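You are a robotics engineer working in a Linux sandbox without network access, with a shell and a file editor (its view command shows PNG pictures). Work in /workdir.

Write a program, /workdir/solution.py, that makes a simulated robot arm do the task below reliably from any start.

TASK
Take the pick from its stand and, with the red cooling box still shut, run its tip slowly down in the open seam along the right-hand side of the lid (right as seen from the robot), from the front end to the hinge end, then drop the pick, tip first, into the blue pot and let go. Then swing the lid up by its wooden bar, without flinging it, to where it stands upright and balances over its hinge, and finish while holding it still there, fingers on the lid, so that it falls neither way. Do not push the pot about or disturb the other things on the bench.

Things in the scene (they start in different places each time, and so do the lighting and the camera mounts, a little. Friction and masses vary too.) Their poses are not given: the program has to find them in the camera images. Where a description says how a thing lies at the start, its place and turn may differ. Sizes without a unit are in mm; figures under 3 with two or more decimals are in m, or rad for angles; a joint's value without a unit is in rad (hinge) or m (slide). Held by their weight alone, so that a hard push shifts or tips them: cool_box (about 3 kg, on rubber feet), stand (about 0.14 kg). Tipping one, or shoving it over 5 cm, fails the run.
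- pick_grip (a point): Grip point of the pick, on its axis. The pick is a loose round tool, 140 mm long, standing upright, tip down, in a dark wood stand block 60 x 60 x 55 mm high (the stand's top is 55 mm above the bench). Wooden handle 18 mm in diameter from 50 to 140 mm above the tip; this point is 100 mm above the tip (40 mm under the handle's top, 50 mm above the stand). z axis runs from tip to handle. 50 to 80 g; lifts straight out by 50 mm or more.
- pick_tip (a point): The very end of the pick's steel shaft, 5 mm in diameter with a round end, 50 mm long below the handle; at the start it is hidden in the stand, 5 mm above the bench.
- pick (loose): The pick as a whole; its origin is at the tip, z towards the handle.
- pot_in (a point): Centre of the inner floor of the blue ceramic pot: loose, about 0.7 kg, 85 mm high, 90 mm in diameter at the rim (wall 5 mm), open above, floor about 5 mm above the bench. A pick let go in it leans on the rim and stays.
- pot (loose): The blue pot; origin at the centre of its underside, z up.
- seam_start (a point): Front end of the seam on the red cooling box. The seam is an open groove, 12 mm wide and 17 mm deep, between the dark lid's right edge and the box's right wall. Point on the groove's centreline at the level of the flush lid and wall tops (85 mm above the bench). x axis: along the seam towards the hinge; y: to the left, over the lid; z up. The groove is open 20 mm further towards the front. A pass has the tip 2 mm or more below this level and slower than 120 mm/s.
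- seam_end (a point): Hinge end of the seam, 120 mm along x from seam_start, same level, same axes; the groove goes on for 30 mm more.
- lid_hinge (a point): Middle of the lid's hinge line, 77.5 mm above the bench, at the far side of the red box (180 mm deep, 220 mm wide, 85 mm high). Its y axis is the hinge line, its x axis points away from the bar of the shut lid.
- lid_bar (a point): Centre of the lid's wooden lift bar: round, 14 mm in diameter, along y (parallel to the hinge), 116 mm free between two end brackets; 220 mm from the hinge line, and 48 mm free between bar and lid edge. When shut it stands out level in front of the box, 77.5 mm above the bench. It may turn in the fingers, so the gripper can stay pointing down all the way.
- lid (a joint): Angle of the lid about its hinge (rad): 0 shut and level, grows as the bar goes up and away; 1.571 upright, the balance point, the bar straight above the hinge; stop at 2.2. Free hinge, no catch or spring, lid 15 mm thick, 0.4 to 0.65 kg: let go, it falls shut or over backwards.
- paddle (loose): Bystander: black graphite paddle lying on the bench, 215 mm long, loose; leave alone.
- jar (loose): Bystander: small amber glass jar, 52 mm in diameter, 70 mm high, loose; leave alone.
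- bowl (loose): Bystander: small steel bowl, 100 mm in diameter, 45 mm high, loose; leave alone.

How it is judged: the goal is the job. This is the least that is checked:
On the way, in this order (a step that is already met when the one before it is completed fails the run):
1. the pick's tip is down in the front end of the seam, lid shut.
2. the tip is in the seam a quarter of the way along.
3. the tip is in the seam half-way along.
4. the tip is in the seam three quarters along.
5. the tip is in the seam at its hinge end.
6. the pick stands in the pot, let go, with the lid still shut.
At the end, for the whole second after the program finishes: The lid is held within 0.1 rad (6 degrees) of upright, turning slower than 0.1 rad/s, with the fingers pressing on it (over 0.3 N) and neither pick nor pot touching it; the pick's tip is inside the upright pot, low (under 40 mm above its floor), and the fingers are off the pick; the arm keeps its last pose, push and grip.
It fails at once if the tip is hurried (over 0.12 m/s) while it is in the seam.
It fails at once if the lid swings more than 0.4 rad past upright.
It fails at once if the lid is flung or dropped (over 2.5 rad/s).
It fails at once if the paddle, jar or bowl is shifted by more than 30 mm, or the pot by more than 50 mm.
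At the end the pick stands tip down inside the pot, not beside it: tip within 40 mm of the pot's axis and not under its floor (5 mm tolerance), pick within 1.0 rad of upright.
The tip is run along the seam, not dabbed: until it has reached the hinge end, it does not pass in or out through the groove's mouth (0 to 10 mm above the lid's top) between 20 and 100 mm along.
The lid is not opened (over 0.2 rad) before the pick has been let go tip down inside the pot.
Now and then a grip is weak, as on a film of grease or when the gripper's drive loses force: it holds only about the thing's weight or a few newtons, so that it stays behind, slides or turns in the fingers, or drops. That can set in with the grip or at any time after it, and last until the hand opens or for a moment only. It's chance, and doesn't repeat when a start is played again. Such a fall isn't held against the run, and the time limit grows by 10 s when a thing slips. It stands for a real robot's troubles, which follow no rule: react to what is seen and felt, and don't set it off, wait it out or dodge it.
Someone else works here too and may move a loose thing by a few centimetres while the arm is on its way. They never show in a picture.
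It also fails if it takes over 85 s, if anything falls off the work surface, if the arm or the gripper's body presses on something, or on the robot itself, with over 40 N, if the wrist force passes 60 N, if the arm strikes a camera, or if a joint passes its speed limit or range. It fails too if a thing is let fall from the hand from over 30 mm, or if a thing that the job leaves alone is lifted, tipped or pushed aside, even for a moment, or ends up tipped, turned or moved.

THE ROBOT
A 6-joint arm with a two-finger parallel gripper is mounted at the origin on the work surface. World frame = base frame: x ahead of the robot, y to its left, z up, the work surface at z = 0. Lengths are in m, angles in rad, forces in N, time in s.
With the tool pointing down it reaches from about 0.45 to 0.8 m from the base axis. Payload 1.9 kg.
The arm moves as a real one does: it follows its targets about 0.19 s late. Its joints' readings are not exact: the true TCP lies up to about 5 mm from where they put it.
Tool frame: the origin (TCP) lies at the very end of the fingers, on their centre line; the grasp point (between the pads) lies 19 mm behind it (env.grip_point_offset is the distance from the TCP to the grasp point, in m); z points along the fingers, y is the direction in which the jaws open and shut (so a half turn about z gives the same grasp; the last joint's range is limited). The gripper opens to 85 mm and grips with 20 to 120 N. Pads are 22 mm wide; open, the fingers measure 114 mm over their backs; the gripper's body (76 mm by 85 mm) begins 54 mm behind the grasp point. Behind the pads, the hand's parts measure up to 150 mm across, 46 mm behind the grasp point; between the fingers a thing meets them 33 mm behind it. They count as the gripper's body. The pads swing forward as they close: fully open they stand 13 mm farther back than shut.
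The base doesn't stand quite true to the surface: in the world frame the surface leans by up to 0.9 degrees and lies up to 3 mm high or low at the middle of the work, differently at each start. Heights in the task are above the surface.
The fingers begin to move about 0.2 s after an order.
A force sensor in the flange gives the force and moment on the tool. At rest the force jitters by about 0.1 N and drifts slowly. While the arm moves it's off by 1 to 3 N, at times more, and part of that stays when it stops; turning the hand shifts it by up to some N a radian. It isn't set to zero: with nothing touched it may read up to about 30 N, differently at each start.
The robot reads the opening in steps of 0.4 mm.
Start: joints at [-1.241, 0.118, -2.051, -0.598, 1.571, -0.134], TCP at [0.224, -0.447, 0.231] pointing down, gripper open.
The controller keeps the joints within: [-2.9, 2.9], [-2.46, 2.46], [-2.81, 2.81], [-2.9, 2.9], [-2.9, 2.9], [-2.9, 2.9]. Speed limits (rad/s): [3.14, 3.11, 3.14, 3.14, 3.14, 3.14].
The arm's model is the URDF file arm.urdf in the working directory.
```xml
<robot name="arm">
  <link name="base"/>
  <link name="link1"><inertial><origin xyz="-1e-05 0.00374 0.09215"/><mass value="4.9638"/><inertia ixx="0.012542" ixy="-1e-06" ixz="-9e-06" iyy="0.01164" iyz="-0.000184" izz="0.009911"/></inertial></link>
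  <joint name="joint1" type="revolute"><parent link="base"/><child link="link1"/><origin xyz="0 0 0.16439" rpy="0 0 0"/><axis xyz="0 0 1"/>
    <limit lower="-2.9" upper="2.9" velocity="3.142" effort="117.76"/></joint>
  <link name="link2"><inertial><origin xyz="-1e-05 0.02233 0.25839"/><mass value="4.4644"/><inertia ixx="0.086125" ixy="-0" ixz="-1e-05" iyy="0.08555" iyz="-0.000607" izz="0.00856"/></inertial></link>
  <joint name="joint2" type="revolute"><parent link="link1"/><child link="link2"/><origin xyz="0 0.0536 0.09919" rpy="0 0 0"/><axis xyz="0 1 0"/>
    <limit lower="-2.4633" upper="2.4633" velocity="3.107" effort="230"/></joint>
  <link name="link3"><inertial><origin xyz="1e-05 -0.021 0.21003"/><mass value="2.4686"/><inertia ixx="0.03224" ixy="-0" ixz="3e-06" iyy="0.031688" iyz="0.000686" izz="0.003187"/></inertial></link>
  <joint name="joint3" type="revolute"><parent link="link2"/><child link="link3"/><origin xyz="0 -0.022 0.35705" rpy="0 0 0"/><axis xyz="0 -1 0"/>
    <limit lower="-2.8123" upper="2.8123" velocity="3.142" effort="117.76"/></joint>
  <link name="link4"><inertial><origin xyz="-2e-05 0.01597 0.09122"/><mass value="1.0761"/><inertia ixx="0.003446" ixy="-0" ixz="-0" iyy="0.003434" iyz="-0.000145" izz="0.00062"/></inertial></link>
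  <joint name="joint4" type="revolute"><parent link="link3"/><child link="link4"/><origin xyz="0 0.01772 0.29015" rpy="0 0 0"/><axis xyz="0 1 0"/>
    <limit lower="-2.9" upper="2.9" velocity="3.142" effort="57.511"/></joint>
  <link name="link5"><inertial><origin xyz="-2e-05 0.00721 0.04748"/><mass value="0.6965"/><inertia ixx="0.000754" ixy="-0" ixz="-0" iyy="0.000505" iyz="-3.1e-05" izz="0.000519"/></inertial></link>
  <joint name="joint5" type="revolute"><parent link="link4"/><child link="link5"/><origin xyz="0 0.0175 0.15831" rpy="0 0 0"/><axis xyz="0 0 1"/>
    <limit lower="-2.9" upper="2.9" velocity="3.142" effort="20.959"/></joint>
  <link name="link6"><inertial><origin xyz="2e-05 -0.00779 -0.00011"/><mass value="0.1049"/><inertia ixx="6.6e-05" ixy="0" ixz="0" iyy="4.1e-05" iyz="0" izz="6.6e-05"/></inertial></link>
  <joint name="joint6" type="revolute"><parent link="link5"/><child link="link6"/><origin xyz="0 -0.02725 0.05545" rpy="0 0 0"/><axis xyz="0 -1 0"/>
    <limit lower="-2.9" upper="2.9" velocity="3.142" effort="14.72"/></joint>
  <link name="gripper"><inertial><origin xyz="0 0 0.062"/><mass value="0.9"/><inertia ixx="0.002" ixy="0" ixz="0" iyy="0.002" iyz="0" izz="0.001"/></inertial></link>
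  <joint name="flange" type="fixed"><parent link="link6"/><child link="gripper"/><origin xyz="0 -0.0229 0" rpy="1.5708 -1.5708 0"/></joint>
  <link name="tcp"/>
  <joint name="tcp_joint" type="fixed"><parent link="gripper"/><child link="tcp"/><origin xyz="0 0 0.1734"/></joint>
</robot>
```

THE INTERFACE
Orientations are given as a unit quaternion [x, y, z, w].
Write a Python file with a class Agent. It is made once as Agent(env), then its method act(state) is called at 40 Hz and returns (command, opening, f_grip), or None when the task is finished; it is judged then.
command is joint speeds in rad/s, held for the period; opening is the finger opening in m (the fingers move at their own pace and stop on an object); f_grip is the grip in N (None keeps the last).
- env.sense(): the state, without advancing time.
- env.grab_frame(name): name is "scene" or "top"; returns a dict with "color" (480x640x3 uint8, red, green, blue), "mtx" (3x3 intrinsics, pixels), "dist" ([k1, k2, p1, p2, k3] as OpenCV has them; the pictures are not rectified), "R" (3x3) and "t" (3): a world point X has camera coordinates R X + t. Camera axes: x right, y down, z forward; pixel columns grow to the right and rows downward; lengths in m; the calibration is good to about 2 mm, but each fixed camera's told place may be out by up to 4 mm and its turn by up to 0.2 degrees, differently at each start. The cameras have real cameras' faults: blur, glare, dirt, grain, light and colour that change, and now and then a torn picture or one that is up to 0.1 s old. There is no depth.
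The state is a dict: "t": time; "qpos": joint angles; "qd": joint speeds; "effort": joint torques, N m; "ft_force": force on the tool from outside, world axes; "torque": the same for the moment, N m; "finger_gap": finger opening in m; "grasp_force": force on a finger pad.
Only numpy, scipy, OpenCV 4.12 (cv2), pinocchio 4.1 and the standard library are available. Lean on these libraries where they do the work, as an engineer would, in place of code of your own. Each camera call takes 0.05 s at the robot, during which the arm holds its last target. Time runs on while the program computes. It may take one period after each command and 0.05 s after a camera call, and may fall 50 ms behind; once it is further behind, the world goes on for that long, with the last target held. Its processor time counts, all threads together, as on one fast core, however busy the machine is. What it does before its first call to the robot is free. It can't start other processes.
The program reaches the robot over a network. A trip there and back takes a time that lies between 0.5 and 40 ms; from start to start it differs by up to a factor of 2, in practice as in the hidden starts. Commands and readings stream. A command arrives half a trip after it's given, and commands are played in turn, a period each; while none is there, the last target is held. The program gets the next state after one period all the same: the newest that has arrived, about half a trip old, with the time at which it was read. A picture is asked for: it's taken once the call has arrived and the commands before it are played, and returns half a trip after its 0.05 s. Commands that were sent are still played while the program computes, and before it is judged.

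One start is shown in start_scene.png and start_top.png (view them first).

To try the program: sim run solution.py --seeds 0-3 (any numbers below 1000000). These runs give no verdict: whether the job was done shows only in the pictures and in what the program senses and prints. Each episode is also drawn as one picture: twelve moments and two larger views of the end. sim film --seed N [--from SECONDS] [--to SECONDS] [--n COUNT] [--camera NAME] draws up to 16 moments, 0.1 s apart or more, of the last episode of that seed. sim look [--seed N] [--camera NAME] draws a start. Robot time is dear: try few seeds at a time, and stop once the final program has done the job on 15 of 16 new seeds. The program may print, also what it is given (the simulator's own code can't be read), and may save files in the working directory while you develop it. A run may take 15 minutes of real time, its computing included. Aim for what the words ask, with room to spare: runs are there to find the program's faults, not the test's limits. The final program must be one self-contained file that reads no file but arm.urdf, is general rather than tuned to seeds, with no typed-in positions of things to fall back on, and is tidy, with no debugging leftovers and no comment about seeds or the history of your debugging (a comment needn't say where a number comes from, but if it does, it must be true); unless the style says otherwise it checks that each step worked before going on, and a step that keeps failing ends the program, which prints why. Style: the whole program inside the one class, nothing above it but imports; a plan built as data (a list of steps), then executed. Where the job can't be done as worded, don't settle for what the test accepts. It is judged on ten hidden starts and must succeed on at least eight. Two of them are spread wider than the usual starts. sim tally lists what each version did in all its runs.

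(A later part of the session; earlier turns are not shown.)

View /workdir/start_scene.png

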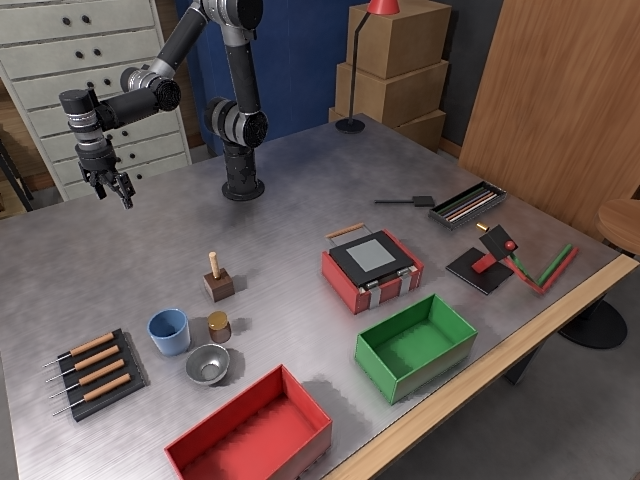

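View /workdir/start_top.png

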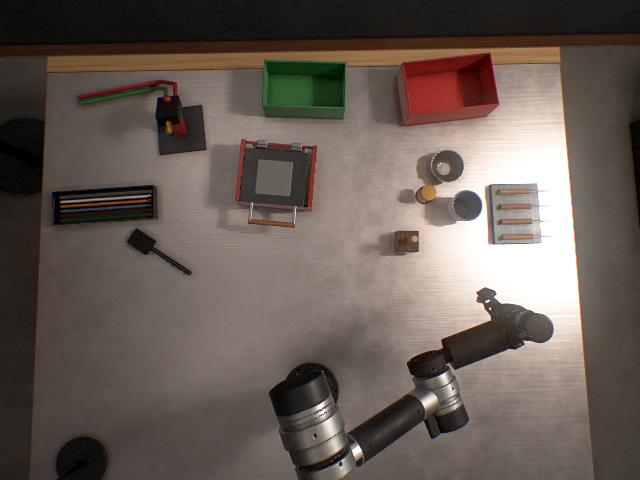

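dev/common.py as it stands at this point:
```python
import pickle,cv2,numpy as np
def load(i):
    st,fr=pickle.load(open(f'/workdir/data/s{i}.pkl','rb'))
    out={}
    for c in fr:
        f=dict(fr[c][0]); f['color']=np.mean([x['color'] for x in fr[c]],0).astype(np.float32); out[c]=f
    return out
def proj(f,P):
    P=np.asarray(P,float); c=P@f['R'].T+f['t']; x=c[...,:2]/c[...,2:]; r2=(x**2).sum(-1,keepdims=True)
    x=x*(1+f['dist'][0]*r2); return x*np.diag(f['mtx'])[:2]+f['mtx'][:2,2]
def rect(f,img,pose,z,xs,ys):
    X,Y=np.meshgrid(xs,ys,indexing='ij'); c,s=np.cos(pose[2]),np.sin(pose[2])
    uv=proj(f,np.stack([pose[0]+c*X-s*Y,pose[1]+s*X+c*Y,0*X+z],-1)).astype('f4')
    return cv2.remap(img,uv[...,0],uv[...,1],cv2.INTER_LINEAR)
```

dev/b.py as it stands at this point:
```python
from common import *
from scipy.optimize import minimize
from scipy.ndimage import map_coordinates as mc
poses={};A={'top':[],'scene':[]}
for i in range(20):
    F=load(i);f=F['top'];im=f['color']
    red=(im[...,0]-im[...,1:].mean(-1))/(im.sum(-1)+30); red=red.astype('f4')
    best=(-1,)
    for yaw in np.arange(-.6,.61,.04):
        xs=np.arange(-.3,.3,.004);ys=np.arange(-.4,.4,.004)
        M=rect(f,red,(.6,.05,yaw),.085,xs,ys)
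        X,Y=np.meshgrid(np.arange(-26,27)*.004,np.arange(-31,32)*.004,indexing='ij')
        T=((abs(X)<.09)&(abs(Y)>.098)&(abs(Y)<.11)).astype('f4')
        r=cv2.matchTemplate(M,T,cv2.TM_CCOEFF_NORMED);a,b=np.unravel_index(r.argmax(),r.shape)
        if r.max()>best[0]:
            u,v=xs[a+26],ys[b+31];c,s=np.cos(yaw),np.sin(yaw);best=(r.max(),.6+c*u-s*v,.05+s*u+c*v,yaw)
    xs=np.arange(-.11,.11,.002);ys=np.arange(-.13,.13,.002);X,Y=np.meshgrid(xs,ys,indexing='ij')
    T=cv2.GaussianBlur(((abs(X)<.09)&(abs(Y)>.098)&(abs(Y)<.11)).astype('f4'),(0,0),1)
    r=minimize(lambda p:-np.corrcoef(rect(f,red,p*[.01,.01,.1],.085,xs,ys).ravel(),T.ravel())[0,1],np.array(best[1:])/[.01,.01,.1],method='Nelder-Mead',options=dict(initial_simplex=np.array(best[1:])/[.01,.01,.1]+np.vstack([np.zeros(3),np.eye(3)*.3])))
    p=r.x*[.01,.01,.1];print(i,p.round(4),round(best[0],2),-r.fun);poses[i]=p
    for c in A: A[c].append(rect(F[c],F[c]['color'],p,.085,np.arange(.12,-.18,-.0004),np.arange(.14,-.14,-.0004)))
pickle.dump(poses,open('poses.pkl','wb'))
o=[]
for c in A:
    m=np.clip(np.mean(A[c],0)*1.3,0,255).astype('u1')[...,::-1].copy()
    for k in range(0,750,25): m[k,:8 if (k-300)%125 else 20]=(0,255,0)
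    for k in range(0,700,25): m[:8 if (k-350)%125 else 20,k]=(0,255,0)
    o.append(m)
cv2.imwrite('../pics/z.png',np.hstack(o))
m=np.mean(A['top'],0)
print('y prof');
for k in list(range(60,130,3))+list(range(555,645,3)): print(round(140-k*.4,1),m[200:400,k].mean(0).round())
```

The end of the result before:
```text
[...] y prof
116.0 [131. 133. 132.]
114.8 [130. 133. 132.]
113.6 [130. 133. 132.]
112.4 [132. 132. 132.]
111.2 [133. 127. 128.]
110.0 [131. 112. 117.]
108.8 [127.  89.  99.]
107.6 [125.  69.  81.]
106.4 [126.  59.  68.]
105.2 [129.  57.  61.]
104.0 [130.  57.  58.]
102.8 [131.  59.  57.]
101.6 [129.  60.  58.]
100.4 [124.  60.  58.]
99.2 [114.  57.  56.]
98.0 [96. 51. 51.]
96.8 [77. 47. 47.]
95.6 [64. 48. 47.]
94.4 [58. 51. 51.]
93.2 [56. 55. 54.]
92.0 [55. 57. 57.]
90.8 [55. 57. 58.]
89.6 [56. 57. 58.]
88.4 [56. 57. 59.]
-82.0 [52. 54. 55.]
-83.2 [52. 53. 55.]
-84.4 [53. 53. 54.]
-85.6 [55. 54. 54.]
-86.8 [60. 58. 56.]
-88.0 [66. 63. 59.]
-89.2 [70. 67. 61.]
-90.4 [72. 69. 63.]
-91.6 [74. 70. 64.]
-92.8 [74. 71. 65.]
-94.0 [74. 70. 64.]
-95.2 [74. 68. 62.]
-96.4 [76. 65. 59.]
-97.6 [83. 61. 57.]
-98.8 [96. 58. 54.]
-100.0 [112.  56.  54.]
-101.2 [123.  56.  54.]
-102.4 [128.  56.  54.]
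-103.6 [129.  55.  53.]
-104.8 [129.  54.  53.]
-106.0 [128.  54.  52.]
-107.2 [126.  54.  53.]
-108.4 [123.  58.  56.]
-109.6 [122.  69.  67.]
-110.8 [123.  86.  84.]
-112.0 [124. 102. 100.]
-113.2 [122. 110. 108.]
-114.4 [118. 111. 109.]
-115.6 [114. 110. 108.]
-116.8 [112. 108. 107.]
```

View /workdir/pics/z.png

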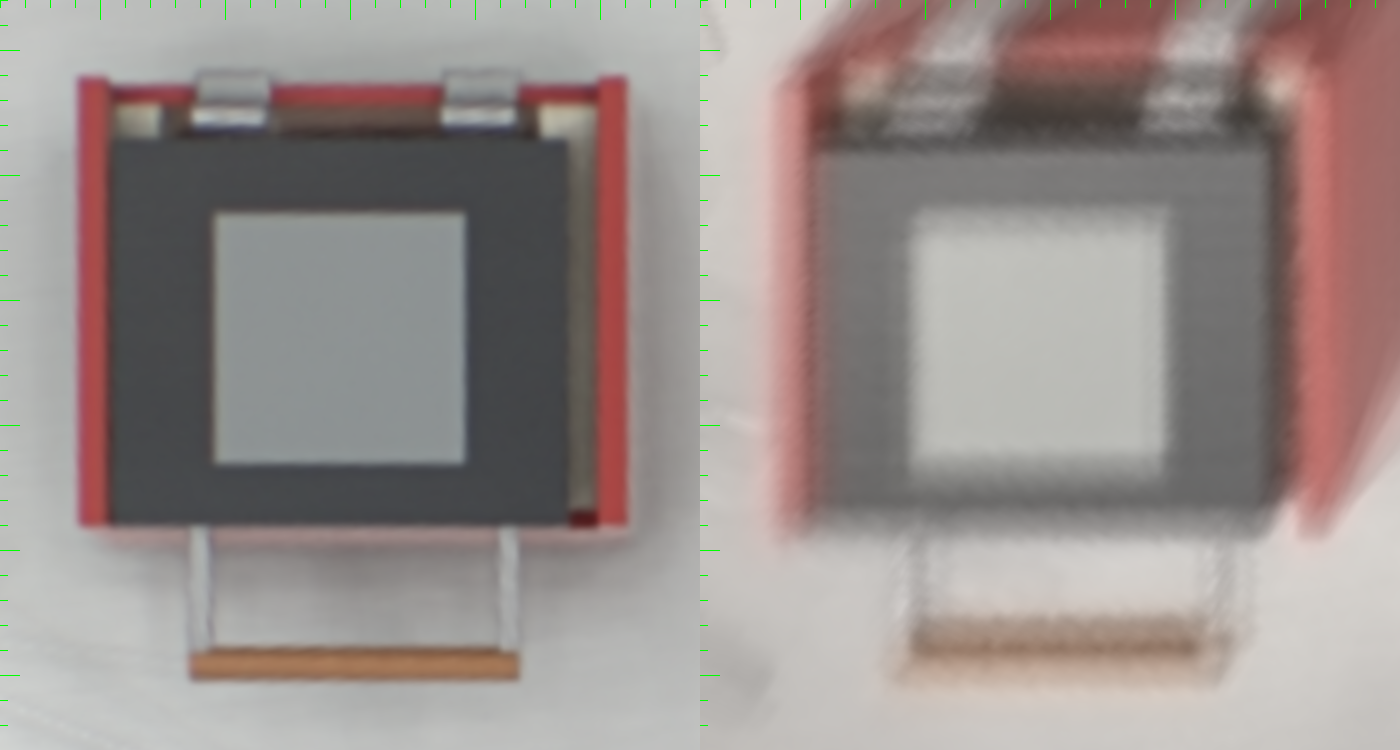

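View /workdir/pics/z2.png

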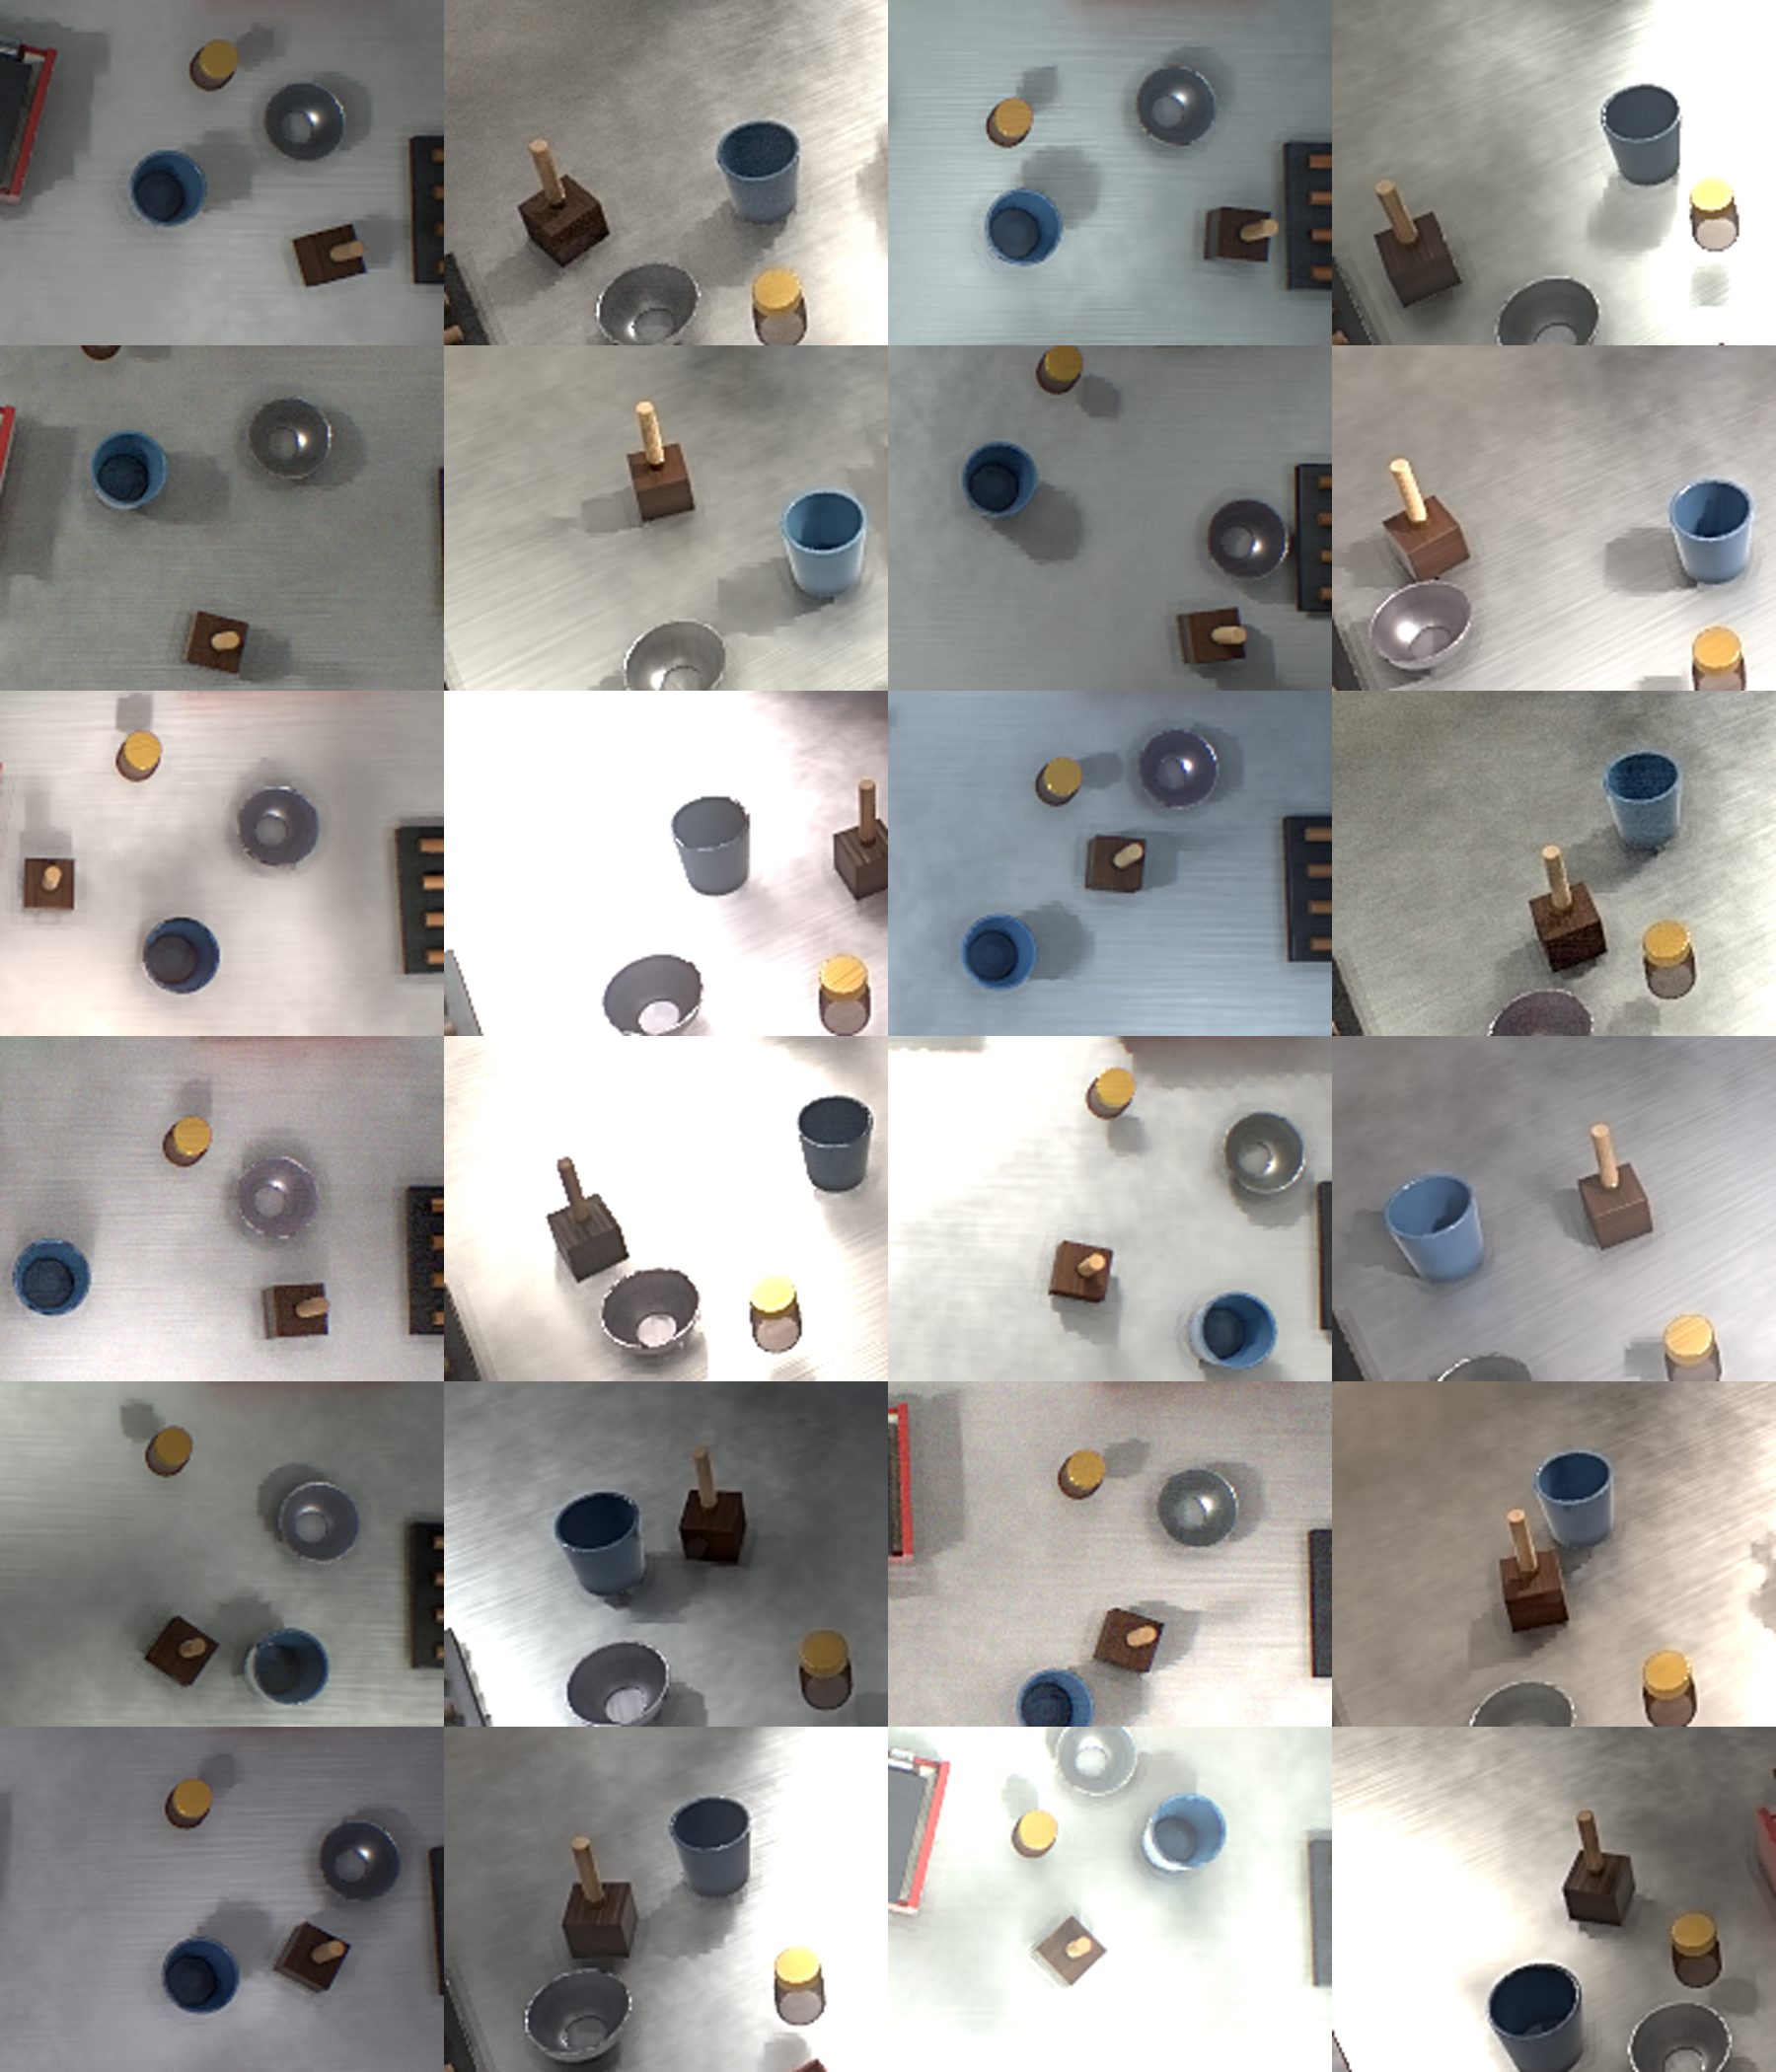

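```bash
cd /workdir/dev; cat > vis.py <<'E'
import cv2
import numpy as np
from scipy import ndimage
from scipy.spatial.transform import Rotation

class V:
    BOX_TOP = 0.085
    BAR = np.array([-0.145, 0.0, 0.0775])
    STAND_TOP=0.055
    POT_TOP=0.085
    AREA = (np.arange(0.26, 0.86, 0.004), np.arange(-0.62, 0.50, 0.004))

    # ---------------------------------------------------------------- pictures
    def prepare(self, frames):
        """One view from several frames of a camera: calibration, colour cues and an edge tensor."""
        view = dict(frames[0])
        view["eye"] = -view["R"].T @ view["t"]
        stack = np.stack([f["color"] for f in frames])
        rgb = np.sort(stack, axis=0)[len(frames) // 2].astype(np.float32) if 0 else stack.mean(0,dtype=np.float32)
        r, g, b = cv2.split(np.log(cv2.GaussianBlur(rgb, (0, 0), 0.6) + 20))
        cues = {"light": (r + g + b) / 3, "warm": r - b, "red": r - g}
        for name in ("warm", "red"):
            cues[name] -= np.median(cues[name][160:400:4, 120:520:4])
        tensor = 0
        for name, weight in (("light", 1.0), ("warm", 1.0), ("red", 1.0)):
            gx, gy = (cv2.Scharr(cues[name], -1, *d, scale=weight / 32) for d in ((1, 0), (0, 1)))
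            tensor = tensor + cv2.merge([gx * gx, gx * gy, gy * gy])
        return view | cues | {"edges": tensor}

    @staticmethod
    def project(view, points):
        cam = points @ view["R"].T + view["t"]
        x, y = cam[..., 0] / cam[..., 2], cam[..., 1] / cam[..., 2]
        k1, k2, p1, p2, k3 = view["dist"]
        r2 = x * x + y * y
        radial = 1 + r2 * (k1 + r2 * (k2 + r2 * k3))
        u = x * radial + 2 * p1 * x * y + p2 * (r2 + 2 * x * x)
        v = y * radial + 2 * p2 * x * y + p1 * (r2 + 2 * y * y)
        mtx = view["mtx"]
        return np.stack([mtx[0, 0] * u + mtx[0, 2], mtx[1, 1] * v + mtx[1, 2]], -1).astype(np.float32)

    def sample(self, view, cue, points):
        return cv2.remap(view[cue], self.project(view, points), None, cv2.INTER_LINEAR)

    @staticmethod
    def grid(xs, ys, z=0.0):
        return np.stack(np.meshgrid(xs, ys, [z], indexing="ij"), -1)[:, :, 0]

    @staticmethod
    def spin(yaw):
        return Rotation.from_euler("z", yaw).as_matrix()

    @staticmethod
    def line(a, b, n):
        """Outline piece: n points with the direction of the edge at each."""
        a, b = np.array(a, float), np.array(b, float)
        points = a + np.outer((np.arange(n) + 0.5) / n, b - a)
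        return np.stack([points, np.tile((b - a) / np.linalg.norm(b - a), (n, 1))], 1)

    @staticmethod
    def arc(radius, z, start, stop, n):
        a = start + (stop - start) * (np.arange(n) + 0.5) / n
        c, s = np.cos(a), np.sin(a)
        return np.stack([np.c_[radius * c, radius * s, np.full(n, z)], np.c_[-s, c, 0 * a]], 1)

    def rod(self, a, b, radius, eye, n):
        """The two silhouette lines of a round rod from a to b."""
        side = np.cross(np.subtract(b, a), eye - a)
        side *= radius / np.linalg.norm(side)
        return [self.line(a + s, b + s, n) for s in (side, -side)]

    def box_outline(self, eye):
        z = self.BOX_TOP
        parts = [self.line((-0.088, y, z), (0.088, y, z), 20) for y in (-0.110, -0.098, 0.098, 0.110)]
        parts += [self.line((-0.065, y, z), (0.035, y, z), 14) for y in (-0.045, 0.055)]
        parts += [self.line((x, -0.045, z), (x, 0.055, z), 14) for x in (-0.065, 0.035)]
        parts += [self.line((-0.090, -0.085, z), (-0.090, 0.095, z), 20)]
        half = np.array([0, 0.058, 0])
        return parts + self.rod(self.BAR - half, self.BAR + half, 0.007, eye, 10)

    def pot_outline(self, eye):
        facing = np.arctan2(eye[1], eye[0])
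        parts = [self.arc(0.045, self.POT_TOP, 0, 2 * np.pi, 40), self.arc(0.040, self.POT_TOP, 0, 2 * np.pi, 16)]
        if np.hypot(*eye[:2]) > 0.5 * eye[2]:
            parts.append(self.arc(0.036, 0.0, facing - 1.3, facing + 1.3, 12))
            parts += [self.line(self.spin(a) @ [0.036, 0, 0], self.spin(a) @ [0.044, 0, 0.075], 8)
                      for a in (facing - 1.45, facing + 1.45)]
        return parts

    def stand_outline(self, eye):
        top = np.array([0, 0, self.STAND_TOP])
        facing = np.arctan2(eye[1], eye[0])
        oblique = np.hypot(*eye[:2]) > 0.5 * eye[2]
        parts = self.rod(top, np.array([0, 0, 0.140]), 0.009, eye, 12 if oblique else 4)
        parts.append(self.arc(0.009, 0.140, facing + np.pi / 2, facing + 3 * np.pi / 2, 6))
        corners = 0.030 * np.array([(1, -1, 0), (1, 1, 0), (-1, 1, 0), (-1, -1, 0)])
        seen = [(a + b) @ (eye - a) > 0 for a, b in zip(corners, np.roll(corners, -1, 0))]
        for i, (a, b) in enumerate(zip(corners, np.roll(corners, -1, 0))):
            parts.append(self.line(a, b, 7) if seen[i] else self.line(a + top, b + top, 7))
            if seen[i] != seen[i - 1]:
                parts.append(self.line(a, a + top, 6 if oblique else 1))
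        return parts

    def edge_score(self, view, outline, shifts):
        """How well the picture's edges follow the outline, 0 to 1, for each of the shifts."""
        points, along = outline[:, 0], outline[:, 1]
        t = self.project(view, points + 0.002 * along) - self.project(view, points)
        tx, ty = (t / (np.linalg.norm(t, axis=1, keepdims=True) + 1e-9)).T
        xx, xy, yy = cv2.split(self.sample(view, "edges", points + shifts[:, None]))
        across = np.sqrt(np.abs(xx * ty * ty - 2 * xy * tx * ty + yy * tx * tx))
        beside = np.sqrt(np.abs(xx * tx * tx + 2 * xy * tx * ty + yy * ty * ty))
        return ((across - beside) / (across + 0.10)).mean(1)

    def fit(self, view, shape, place, yaws, reach):
        """Best (score, place, yaw) of a shape's outline within reach of place, among the yaws."""
        for step in (0.003, 0.001, 0.0004):
            span = np.arange(-round(reach / step), round(reach / step) + 1) * step
            shifts = self.grid(span, span).reshape(-1, 3)
            trials = []
            for yaw in yaws:
                turn = self.spin(yaw)
                outline = np.concatenate(shape((view["eye"] - place) @ turn)) @ turn.T
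                outline[:, 0] += place
                scores = self.edge_score(view, outline, shifts)
                trials.append((scores.max(), place + shifts[scores.argmax()], yaw))
            score, place, yaw = max(trials, key=lambda t: t[0])
            reach = step
            if len(yaws) > 1:
                yaws = yaw + (yaws[1] - yaws[0]) / 3 * np.arange(-2, 3)
        return score, place, yaw

    def peaks(self, image, count):
        rows, cols = np.nonzero(image == ndimage.maximum_filter(image, 13))
        best = np.argsort(-image[rows, cols])[:count]
        return [np.array([self.AREA[0][rows[i]], self.AREA[1][cols[i]], 0.0]) for i in best]

    def plan_view(self, view, cue, z):
        return self.sample(view, cue, self.grid(*self.AREA, z))

    def box_guesses(self, views):
        red = self.plan_view(views[0], "red", self.BOX_TOP)
        cells = self.grid(*[np.arange(-34, 35) * 0.004] * 2)
        found = []
        for yaw in np.arange(-0.8, 0.81, 0.08):
            x, y, _ = np.abs(cells @ self.spin(yaw)).transpose(2, 0, 1)
            walls = cv2.GaussianBlur(np.float32((x < 0.09) & (np.abs(y - 0.104) < 0.006)), (0, 0), 1)
            match = np.pad(cv2.matchTemplate(red, walls, cv2.TM_CCOEFF_NORMED), 34)
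            found.append((match.max(), self.peaks(match, 1)[0], yaw))
        _, place, yaw = max(found, key=lambda f: f[0])
        return [(place, yaw + np.linspace(-0.08, 0.08, 7))]

    def pot_guesses(self, views):
        blue = -sum(np.minimum(self.plan_view(v, "warm", self.POT_TOP), 0.05) for v in views)
        blob = cv2.GaussianBlur(blue, (0, 0), 5) - cv2.GaussianBlur(blue, (0, 0), 14)
        return [(place, [0.0]) for place in self.peaks(blob, 3)]

    def stand_guesses(self, views):
        blob = 0
        for v in views:
            light = self.plan_view(v, "light", self.STAND_TOP)
            dark = cv2.GaussianBlur(light, (0, 0), 14) - cv2.GaussianBlur(light, (0, 0), 5)
            handle = [cv2.GaussianBlur(self.plan_view(v, "warm", z), (0, 0), 1.5) for z in (0.055, 0.095, 0.13)]
            blob = blob + np.clip(dark, -0.1, 0.4) + np.clip(np.min(handle,0), -0.1, 0.4)
        return [(place, np.arange(8) * np.pi / 16) for place in self.peaks(blob, 8)]

    def fuse(self, views, places, height):
        """Meet the cameras' sight lines through a point at the given height, near the nominal bench."""
        up = np.array([0, 0, height])
        rows, values = [np.array([[0, 0, 1.0]])], [[0.0]]
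        for view, place in zip(views, places):
            ray = place + up - view["eye"]
            across = np.eye(3) - np.outer(ray, ray) / (ray @ ray)
            rows.append(across)
            values.append(across @ place)
        return np.linalg.lstsq(np.vstack(rows), np.concatenate(values), rcond=None)[0]
E
cat > tv.py <<'E'
from common import *
from vis import V
import time,sys,glob
np.set_printoptions(precision=4,suppress=True)
v=V();tiles=[]
for i in range(20):
    st,fr=pickle.load(open(f'../data/s{i}.pkl','rb'))
    t0=time.process_time()
    views=[v.prepare(fr[c][:3]) for c in('top','scene')];print(i,'prep',round(time.process_time()-t0,2))
    row=[]
    for nm,h in(('box',.085),('pot',.085),('stand',.08)):
        t0=time.process_time()
        shape=getattr(v,nm+'_outline');res=[]
        for k,(p,yaws) in enumerate(getattr(v,nm+'_guesses')(views)):
            f=[v.fit(w,shape,p,yaws,.018) for w in views];res.append((f[0][0]+f[1][0],k,f))
        res.sort(key=lambda r:-r[0]);f=res[0][2]
        print('  ',nm,'k',res[0][1],np.array([f[0][0],f[1][0]]).round(2),'2nd',np.array([x[0] for x in res[1][2]]).round(2) if len(res)>1 else '',f[0][1],'d',((f[1][1]-f[0][1])*1e3).round(1)[:2],round(f[0][2],3),round(f[1][2],3),'fz',((v.fuse(views,[x[1] for x in f],h)-f[0][1])*1e3).round(1),round(time.process_time()-t0,2))
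        if nm!='box':
          for w,(s,p,y) in zip(views,f):
            T=v.spin(y);o=np.concatenate(shape((w['eye']-p)@T))@T.T;uv=v.project(w,o[:,0]+p);c=uv.mean(0).astype(int)
            im=cv2.resize(w['color'][c[1]-28:c[1]+28,c[0]-28:c[0]+28,::-1],None,fx=4,fy=4,interpolation=cv2.INTER_CUBIC)
            for q in uv: cv2.circle(im,tuple(((q-c+28.5)*4).astype(int)),1,(0,255,0),-1)
            row.append(im)
    tiles.append(np.hstack(row))
cv2.imwrite('../pics/z.png',np.vstack([np.hstack(tiles[k:k+2]) for k in range(0,20,2)]))
E
python tv.py
```

View /workdir/pics/z.png

```text
0 prep 0.08
   box k 0 [0.59 0.42] 2nd  [0.614 0.017 0.   ] d [-4.4  3.4] -0.249 -0.24 fz [-1.3  0.7  1.5] 0.18
   pot k 0 [0.64 0.52] 2nd [0.17 0.16] [ 0.5124 -0.242   0.    ] d [-4.4  2.6] 0.0 0.0 fz [-1.2  1.   1.4] 0.04
   stand k 1 [0.59 0.49] 2nd [0.15 0.19] [ 0.44  -0.441  0.   ] d [-2.6 -0.4] 0.284 0.284 fz [-0.7 -0.2  0.6] 0.93
1 prep 0.13
   box k 0 [0.67 0.46] 2nd  [0.6114 0.1094 0.    ] d [ 9.  -7.4] 0.225 0.225 fz [ 2.6 -1.4 -3. ] 0.25
   pot k 0 [0.61 0.57] 2nd [0.16 0.11] [ 0.4734 -0.2114  0.    ] d [ 5.8 -6.2] 0.0 0.0 fz [ 1.2 -2.6 -2.1] 0.04
   stand k 2 [0.49 0.46] 2nd [0.21 0.15] [ 0.472  -0.4754  0.    ] d [ 4.4 -5.6] -0.087 -0.087 fz [ 1.1 -3.2 -1.7] 0.44
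2 prep 0.02
   box k 0 [0.69 0.61] 2nd  [0.583 0.087 0.   ] d [-7.   2.6] -0.21 -0.204 fz [-2.4 -0.1  1.9] 0.1
   pot k 0 [0.59 0.45] 2nd [0.12 0.1 ] [ 0.577 -0.17   0.   ] d [-7.6  1.4] 0.0 0.0 fz [-2.6  0.   2. ] 0.02
   stand k 2 [0.59 0.47] 2nd [0.23 0.11] [ 0.3786 -0.272   0.    ] d [-4.8  1.6] 1.331 1.331 fz [-1.1  0.5  1.3] 0.33
3 prep 0.02
   box k 0 [0.58 0.57] 2nd  [0.494  0.2084 0.    ] d [ 6.  -3.4] -0.204 -0.204 fz [ 1.7 -0.1 -1.7] 0.15
   pot k 0 [0.62 0.47] 2nd [0.19 0.09] [ 0.5546 -0.1794  0.    ] d [ 1.8 -1.2] 0.0 0.0 fz [ 0.5 -0.4 -0.6] 0.05
   stand k 1 [0.55 0.42] 2nd [0.3 0.1] [ 0.376 -0.438  0.   ] d [6.6 0. ] 0.131 0.109 fz [ 1.7 -0.1 -1.6] 0.41
4 prep 0.11
   box k 0 [0.69 0.61] 2nd  [0.5994 0.064  0.    ] d [-2.8  1.6] -0.21 -0.213 fz [-0.8  0.2  0.8] 0.2
   pot k 0 [0.64 0.56] 2nd [0.19 0.1 ] [ 0.4316 -0.264   0.    ] d [-5.  1.] 0.0 0.0 fz [-1.2  0.2  1.3] 0.05
   stand k 2 [0.63 0.53] 2nd [0.24 0.14] [ 0.524 -0.115  0.   ] d [-3.4  1. ] -0.044 -0.065 fz [-1.   0.1  0.9] 0.52
5 prep 0.13
   box k 0 [0.68 0.46] 2nd  [0.635  0.1276 0.    ] d [-0.2 -1.6] -0.252 -0.243 fz [-0.3 -0.6 -0.2] 0.14
   pot k 0 [0.61 0.44] 2nd [0.16 0.11] [ 0.4176 -0.184   0.    ] d [-0.6 -5.6] 0.0 0.0 fz [-0.7 -2.7 -0.5] 0.04
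   stand k 2 [0.63 0.49] 2nd [0.23 0.12] [ 0.526 -0.332  0.   ] d [ 4.4 -4. ] 1.462 1.462 fz [ 1.2 -1.9 -1.5] 0.49
6 prep 0.16
   box k 0 [0.69 0.58] 2nd  [0.582 0.08  0.   ] d [-6.   0.6] -0.059 -0.065 fz [-2.1 -0.7  1.4] 0.37
   pot k 0 [0.61 0.62] 2nd [0.19 0.13] [ 0.4666 -0.115   0.    ] d [-5.6  1.4] 0.0 0.0 fz [-1.5  0.1  1.5] 0.08
   stand k 2 [0.56 0.55] 2nd [0.17 0.13] [ 0.4364 -0.4064  0.    ] d [-6.8 -1. ] 0.087 0.087 fz [-1.9 -0.5  1.5] 1.28
7 prep 0.12
   box k 0 [0.66 0.53] 2nd  [0.5236 0.199  0.    ] d [-9. 11.] -0.133 -0.13 fz [-1.8  2.   3.3] 0.28
   pot k 0 [0.6  0.41] 2nd [0.19 0.07] [ 0.404  -0.4286  0.    ] d [-4.4  2.6] 0.0 0.0 fz [-1.   1.4  1.4] 0.06
   stand k 0 [0.64 0.45] 2nd [0.08 0.15] [ 0.4716 -0.2582  0.    ] d [-6.   4.2] 1.396 1.396 fz [-1.5  1.7  1.9] 0.53
8 prep 0.14
   box k 0 [0.71 0.55] 2nd  [0.5516 0.167  0.    ] d [ 7.8 -3. ] 0.139 0.13 fz [ 2.4  0.3 -2.1] 0.16
   pot k 0 [0.6  0.53] 2nd [0.15 0.08] [ 0.4054 -0.3816  0.    ] d [2.2 1. ] 0.0 0.0 fz [ 0.6  0.5 -0.4] 0.04
   stand k 6 [0.66 0.54] 2nd [0.21 0.16] [ 0.423 -0.263  0.   ] d [5.  0.6] 0.982 0.96 fz [ 1.4  0.5 -1.1] 0.55
9 prep 0.09
   box k 0 [0.68 0.48] 2nd  [0.6284 0.0526 0.    ] d [-3.4  0. ] 0.05 0.053 fz [-1.3 -0.5  0.8] 0.17
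   pot k 0 [0.6  0.46] 2nd [0.43 0.34] [ 0.3704 -0.227   0.    ] d [-9. -2.] 0.0 0.0 fz [-2.5 -1.5  1.8] 0.04
   stand k 2 [0.63 0.42] 2nd [0.21 0.16] [ 0.452  -0.3204  0.    ] d [-10.8  -0.2] 1.265 1.287 fz [-3.1 -0.4  2.5] 0.59
10 prep 0.11
   box k 0 [0.68 0.5 ] 2nd  [0.541  0.1286 0.    ] d [3.4 1.8] -0.121 -0.133 fz [ 1.4  1.3 -0.5] 0.15
   pot k 0 [0.65 0.53] 2nd [0.39 0.31] [ 0.4344 -0.2484  0.    ] d [2. 2.] 0.0 0.0 fz [ 0.7  1.1 -0.2] 0.03
   stand k 3 [0.13 0.13] 2nd [0.13 0.12] [ 0.8166 -0.525   0.    ] d [-6.4  6.2] 0.916 0.087 fz [-2.9  3.7  2.3] 0.33
11 prep 0.02
   box k 0 [0.63 0.58] 2nd  [0.608  0.0206 0.    ] d [ 4.6 -3.6] -0.234 -0.231 fz [ 1.4 -0.8 -1.5] 0.1
   pot k 0 [0.53 0.58] 2nd [0.16 0.13] [ 0.5884 -0.3854  0.    ] d [ 1.  -0.4] 0.0 0.0 fz [ 0.3 -0.2 -0.3] 0.07
   stand k 2 [0.52 0.52] 2nd [0.13 0.1 ] [ 0.4484 -0.2496  0.    ] d [ 3.6 -2. ] 0.764 0.785 fz [ 0.9 -0.8 -1.1] 2.29
12 prep 0.14
   box k 0 [0.68 0.56] 2nd  [0.557 0.124 0.   ] d [ 4.  -8.4] -0.16 -0.151 fz [ 0.4 -2.6 -1.9] 0.28
   pot k 0 [0.64 0.46] 2nd [0.14 0.08] [ 0.3854 -0.1606  0.    ] d [ 4.2 -5.4] 0.0 0.0 fz [ 0.6 -2.2 -1.6] 0.06
   stand k 2 [0.42 0.44] 2nd [0.18 0.09] [ 0.5296 -0.285   0.    ] d [-0.4 -4.6] 1.047 1.091 fz [-0.4 -2.3 -0.4] 0.52
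13 prep 0.12
   box k 0 [0.63 0.58] 2nd  [0.5696 0.0496 0.    ] d [-4.6 -6.6] -0.119 -0.121 fz [-2.4 -3.3  0.2] 0.16
   pot k 0 [0.58 0.45] 2nd [0.15 0.08] [ 0.509 -0.456  0.   ] d [-3.4 -4. ] 0.0 0.0 fz [-1.1 -2.   0.4] 0.03
   stand k 2 [0.59 0.41] 2nd [0.23 0.14] [ 0.4724 -0.1366  0.    ] d [-8.4 -2. ] 1.244 1.2 fz [-2.7 -1.7  1.7] 0.86
14 prep 0.14
   box k 0 [0.65 0.56] 2nd  [0.553  0.1146 0.    ] d [-3.   3.8] 0.184 0.184 fz [-0.7  1.   1.2] 0.23
   pot k 0 [0.58 0.42] 2nd [0.17 0.09] [ 0.5086 -0.245   0.    ] d [-6.6  2. ] 0.0 0.0 fz [-2.   0.7  1.8] 0.05
   stand k 3 [0.45 0.42] 2nd [0.15 0.19] [ 0.598  -0.1476  0.    ] d [-6.6  1.8] 0.764 0.742 fz [-2.3  0.3  1.8] 0.51
15 prep 0.11
   box k 0 [0.64 0.56] 2nd  [0.6206 0.116  0.    ] d [2.4 3. ] 0.083 0.089 fz [ 1.3  1.5 -0.1] 0.16
   pot k 0 [0.59 0.38] 2nd [0.19 0.08] [ 0.4184 -0.3276  0.    ] d [5.2 0.2] 0.0 0.0 fz [ 1.4  0.3 -1.2] 0.03
   stand k 2 [0.56 0.45] 2nd [0.18 0.12] [ 0.5224 -0.172   0.    ] d [3. 1.] 0.262 0.262 fz [ 1.1  0.7 -0.6] 0.51
16 prep 0.13
   box k 0 [0.66 0.57] 2nd  [0.575  0.0096 0.    ] d [2.2 9.4] -0.181 -0.181 fz [1.8 4.1 0.7] 0.32
   pot k 0 [0.59 0.39] 2nd [0.13 0.11] [ 0.535  -0.2326  0.    ] d [ 2.  11.2] 0.0 0.0 fz [1.4 5.5 0.9] 0.15
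   stand k 2 [0.48 0.37] 2nd [0.15 0.13] [ 0.4276 -0.313   0.    ] d [-2.4 10.4] 0.262 0.284 fz [0.  5.2 1.8] 0.89
17 prep 0.03
   box k 0 [0.71 0.47] 2nd  [0.614  0.0976 0.    ] d [ 5.4 -1. ] -0.068 -0.062 fz [ 2.   0.5 -1.3] 0.12
   pot k 0 [0.61 0.47] 2nd [0.18 0.14] [ 0.5574 -0.424   0.    ] d [11.2 -4. ] 0.0 0.0 fz [ 3.6 -2.3 -3.3] 0.03
   stand k 1 [0.58 0.44] 2nd [0.27 0.14] [ 0.577  -0.2044  0.    ] d [ 9. -2.] 0.0 0.0 fz [ 3.  -0.3 -2.4] 0.35
18 prep 0.03
   box k 0 [0.68 0.51] 2nd  [0.5524 0.111  0.    ] d [2. 2.] -0.21 -0.204 fz [ 1.   1.1 -0.2] 0.13
   pot k 0 [0.64 0.53] 2nd [0.19 0.11] [ 0.5296 -0.1486  0.    ] d [3.4 2. ] 0.0 0.0 fz [ 1.3  1.2 -0.5] 0.03
   stand k 3 [0.55 0.52] 2nd [0.16 0.26] [ 0.362 -0.342  0.   ] d [ 6.8 -1. ] 0.371 0.436 fz [ 1.7 -0.4 -1.7] 0.42
19 prep 0.03
   box k 0 [0.67 0.57] 2nd  [0.5006 0.2404 0.    ] d [-12.4   1. ] -0.216 -0.21 fz [-4.1 -2.2  2.8] 0.16
   pot k 0 [0.53 0.48] 2nd [0.17 0.11] [ 0.46  -0.446  0.   ] d [-8.6 -2. ] 0.0 0.0 fz [-2.4 -0.9  1.9] 0.04
   stand k 2 [0.53 0.42] 2nd [0.16 0.15] [ 0.383  -0.2814  0.    ] d [-9.8 -2. ] 0.044 0.044 fz [-2.7 -1.5  2. ] 0.45
```

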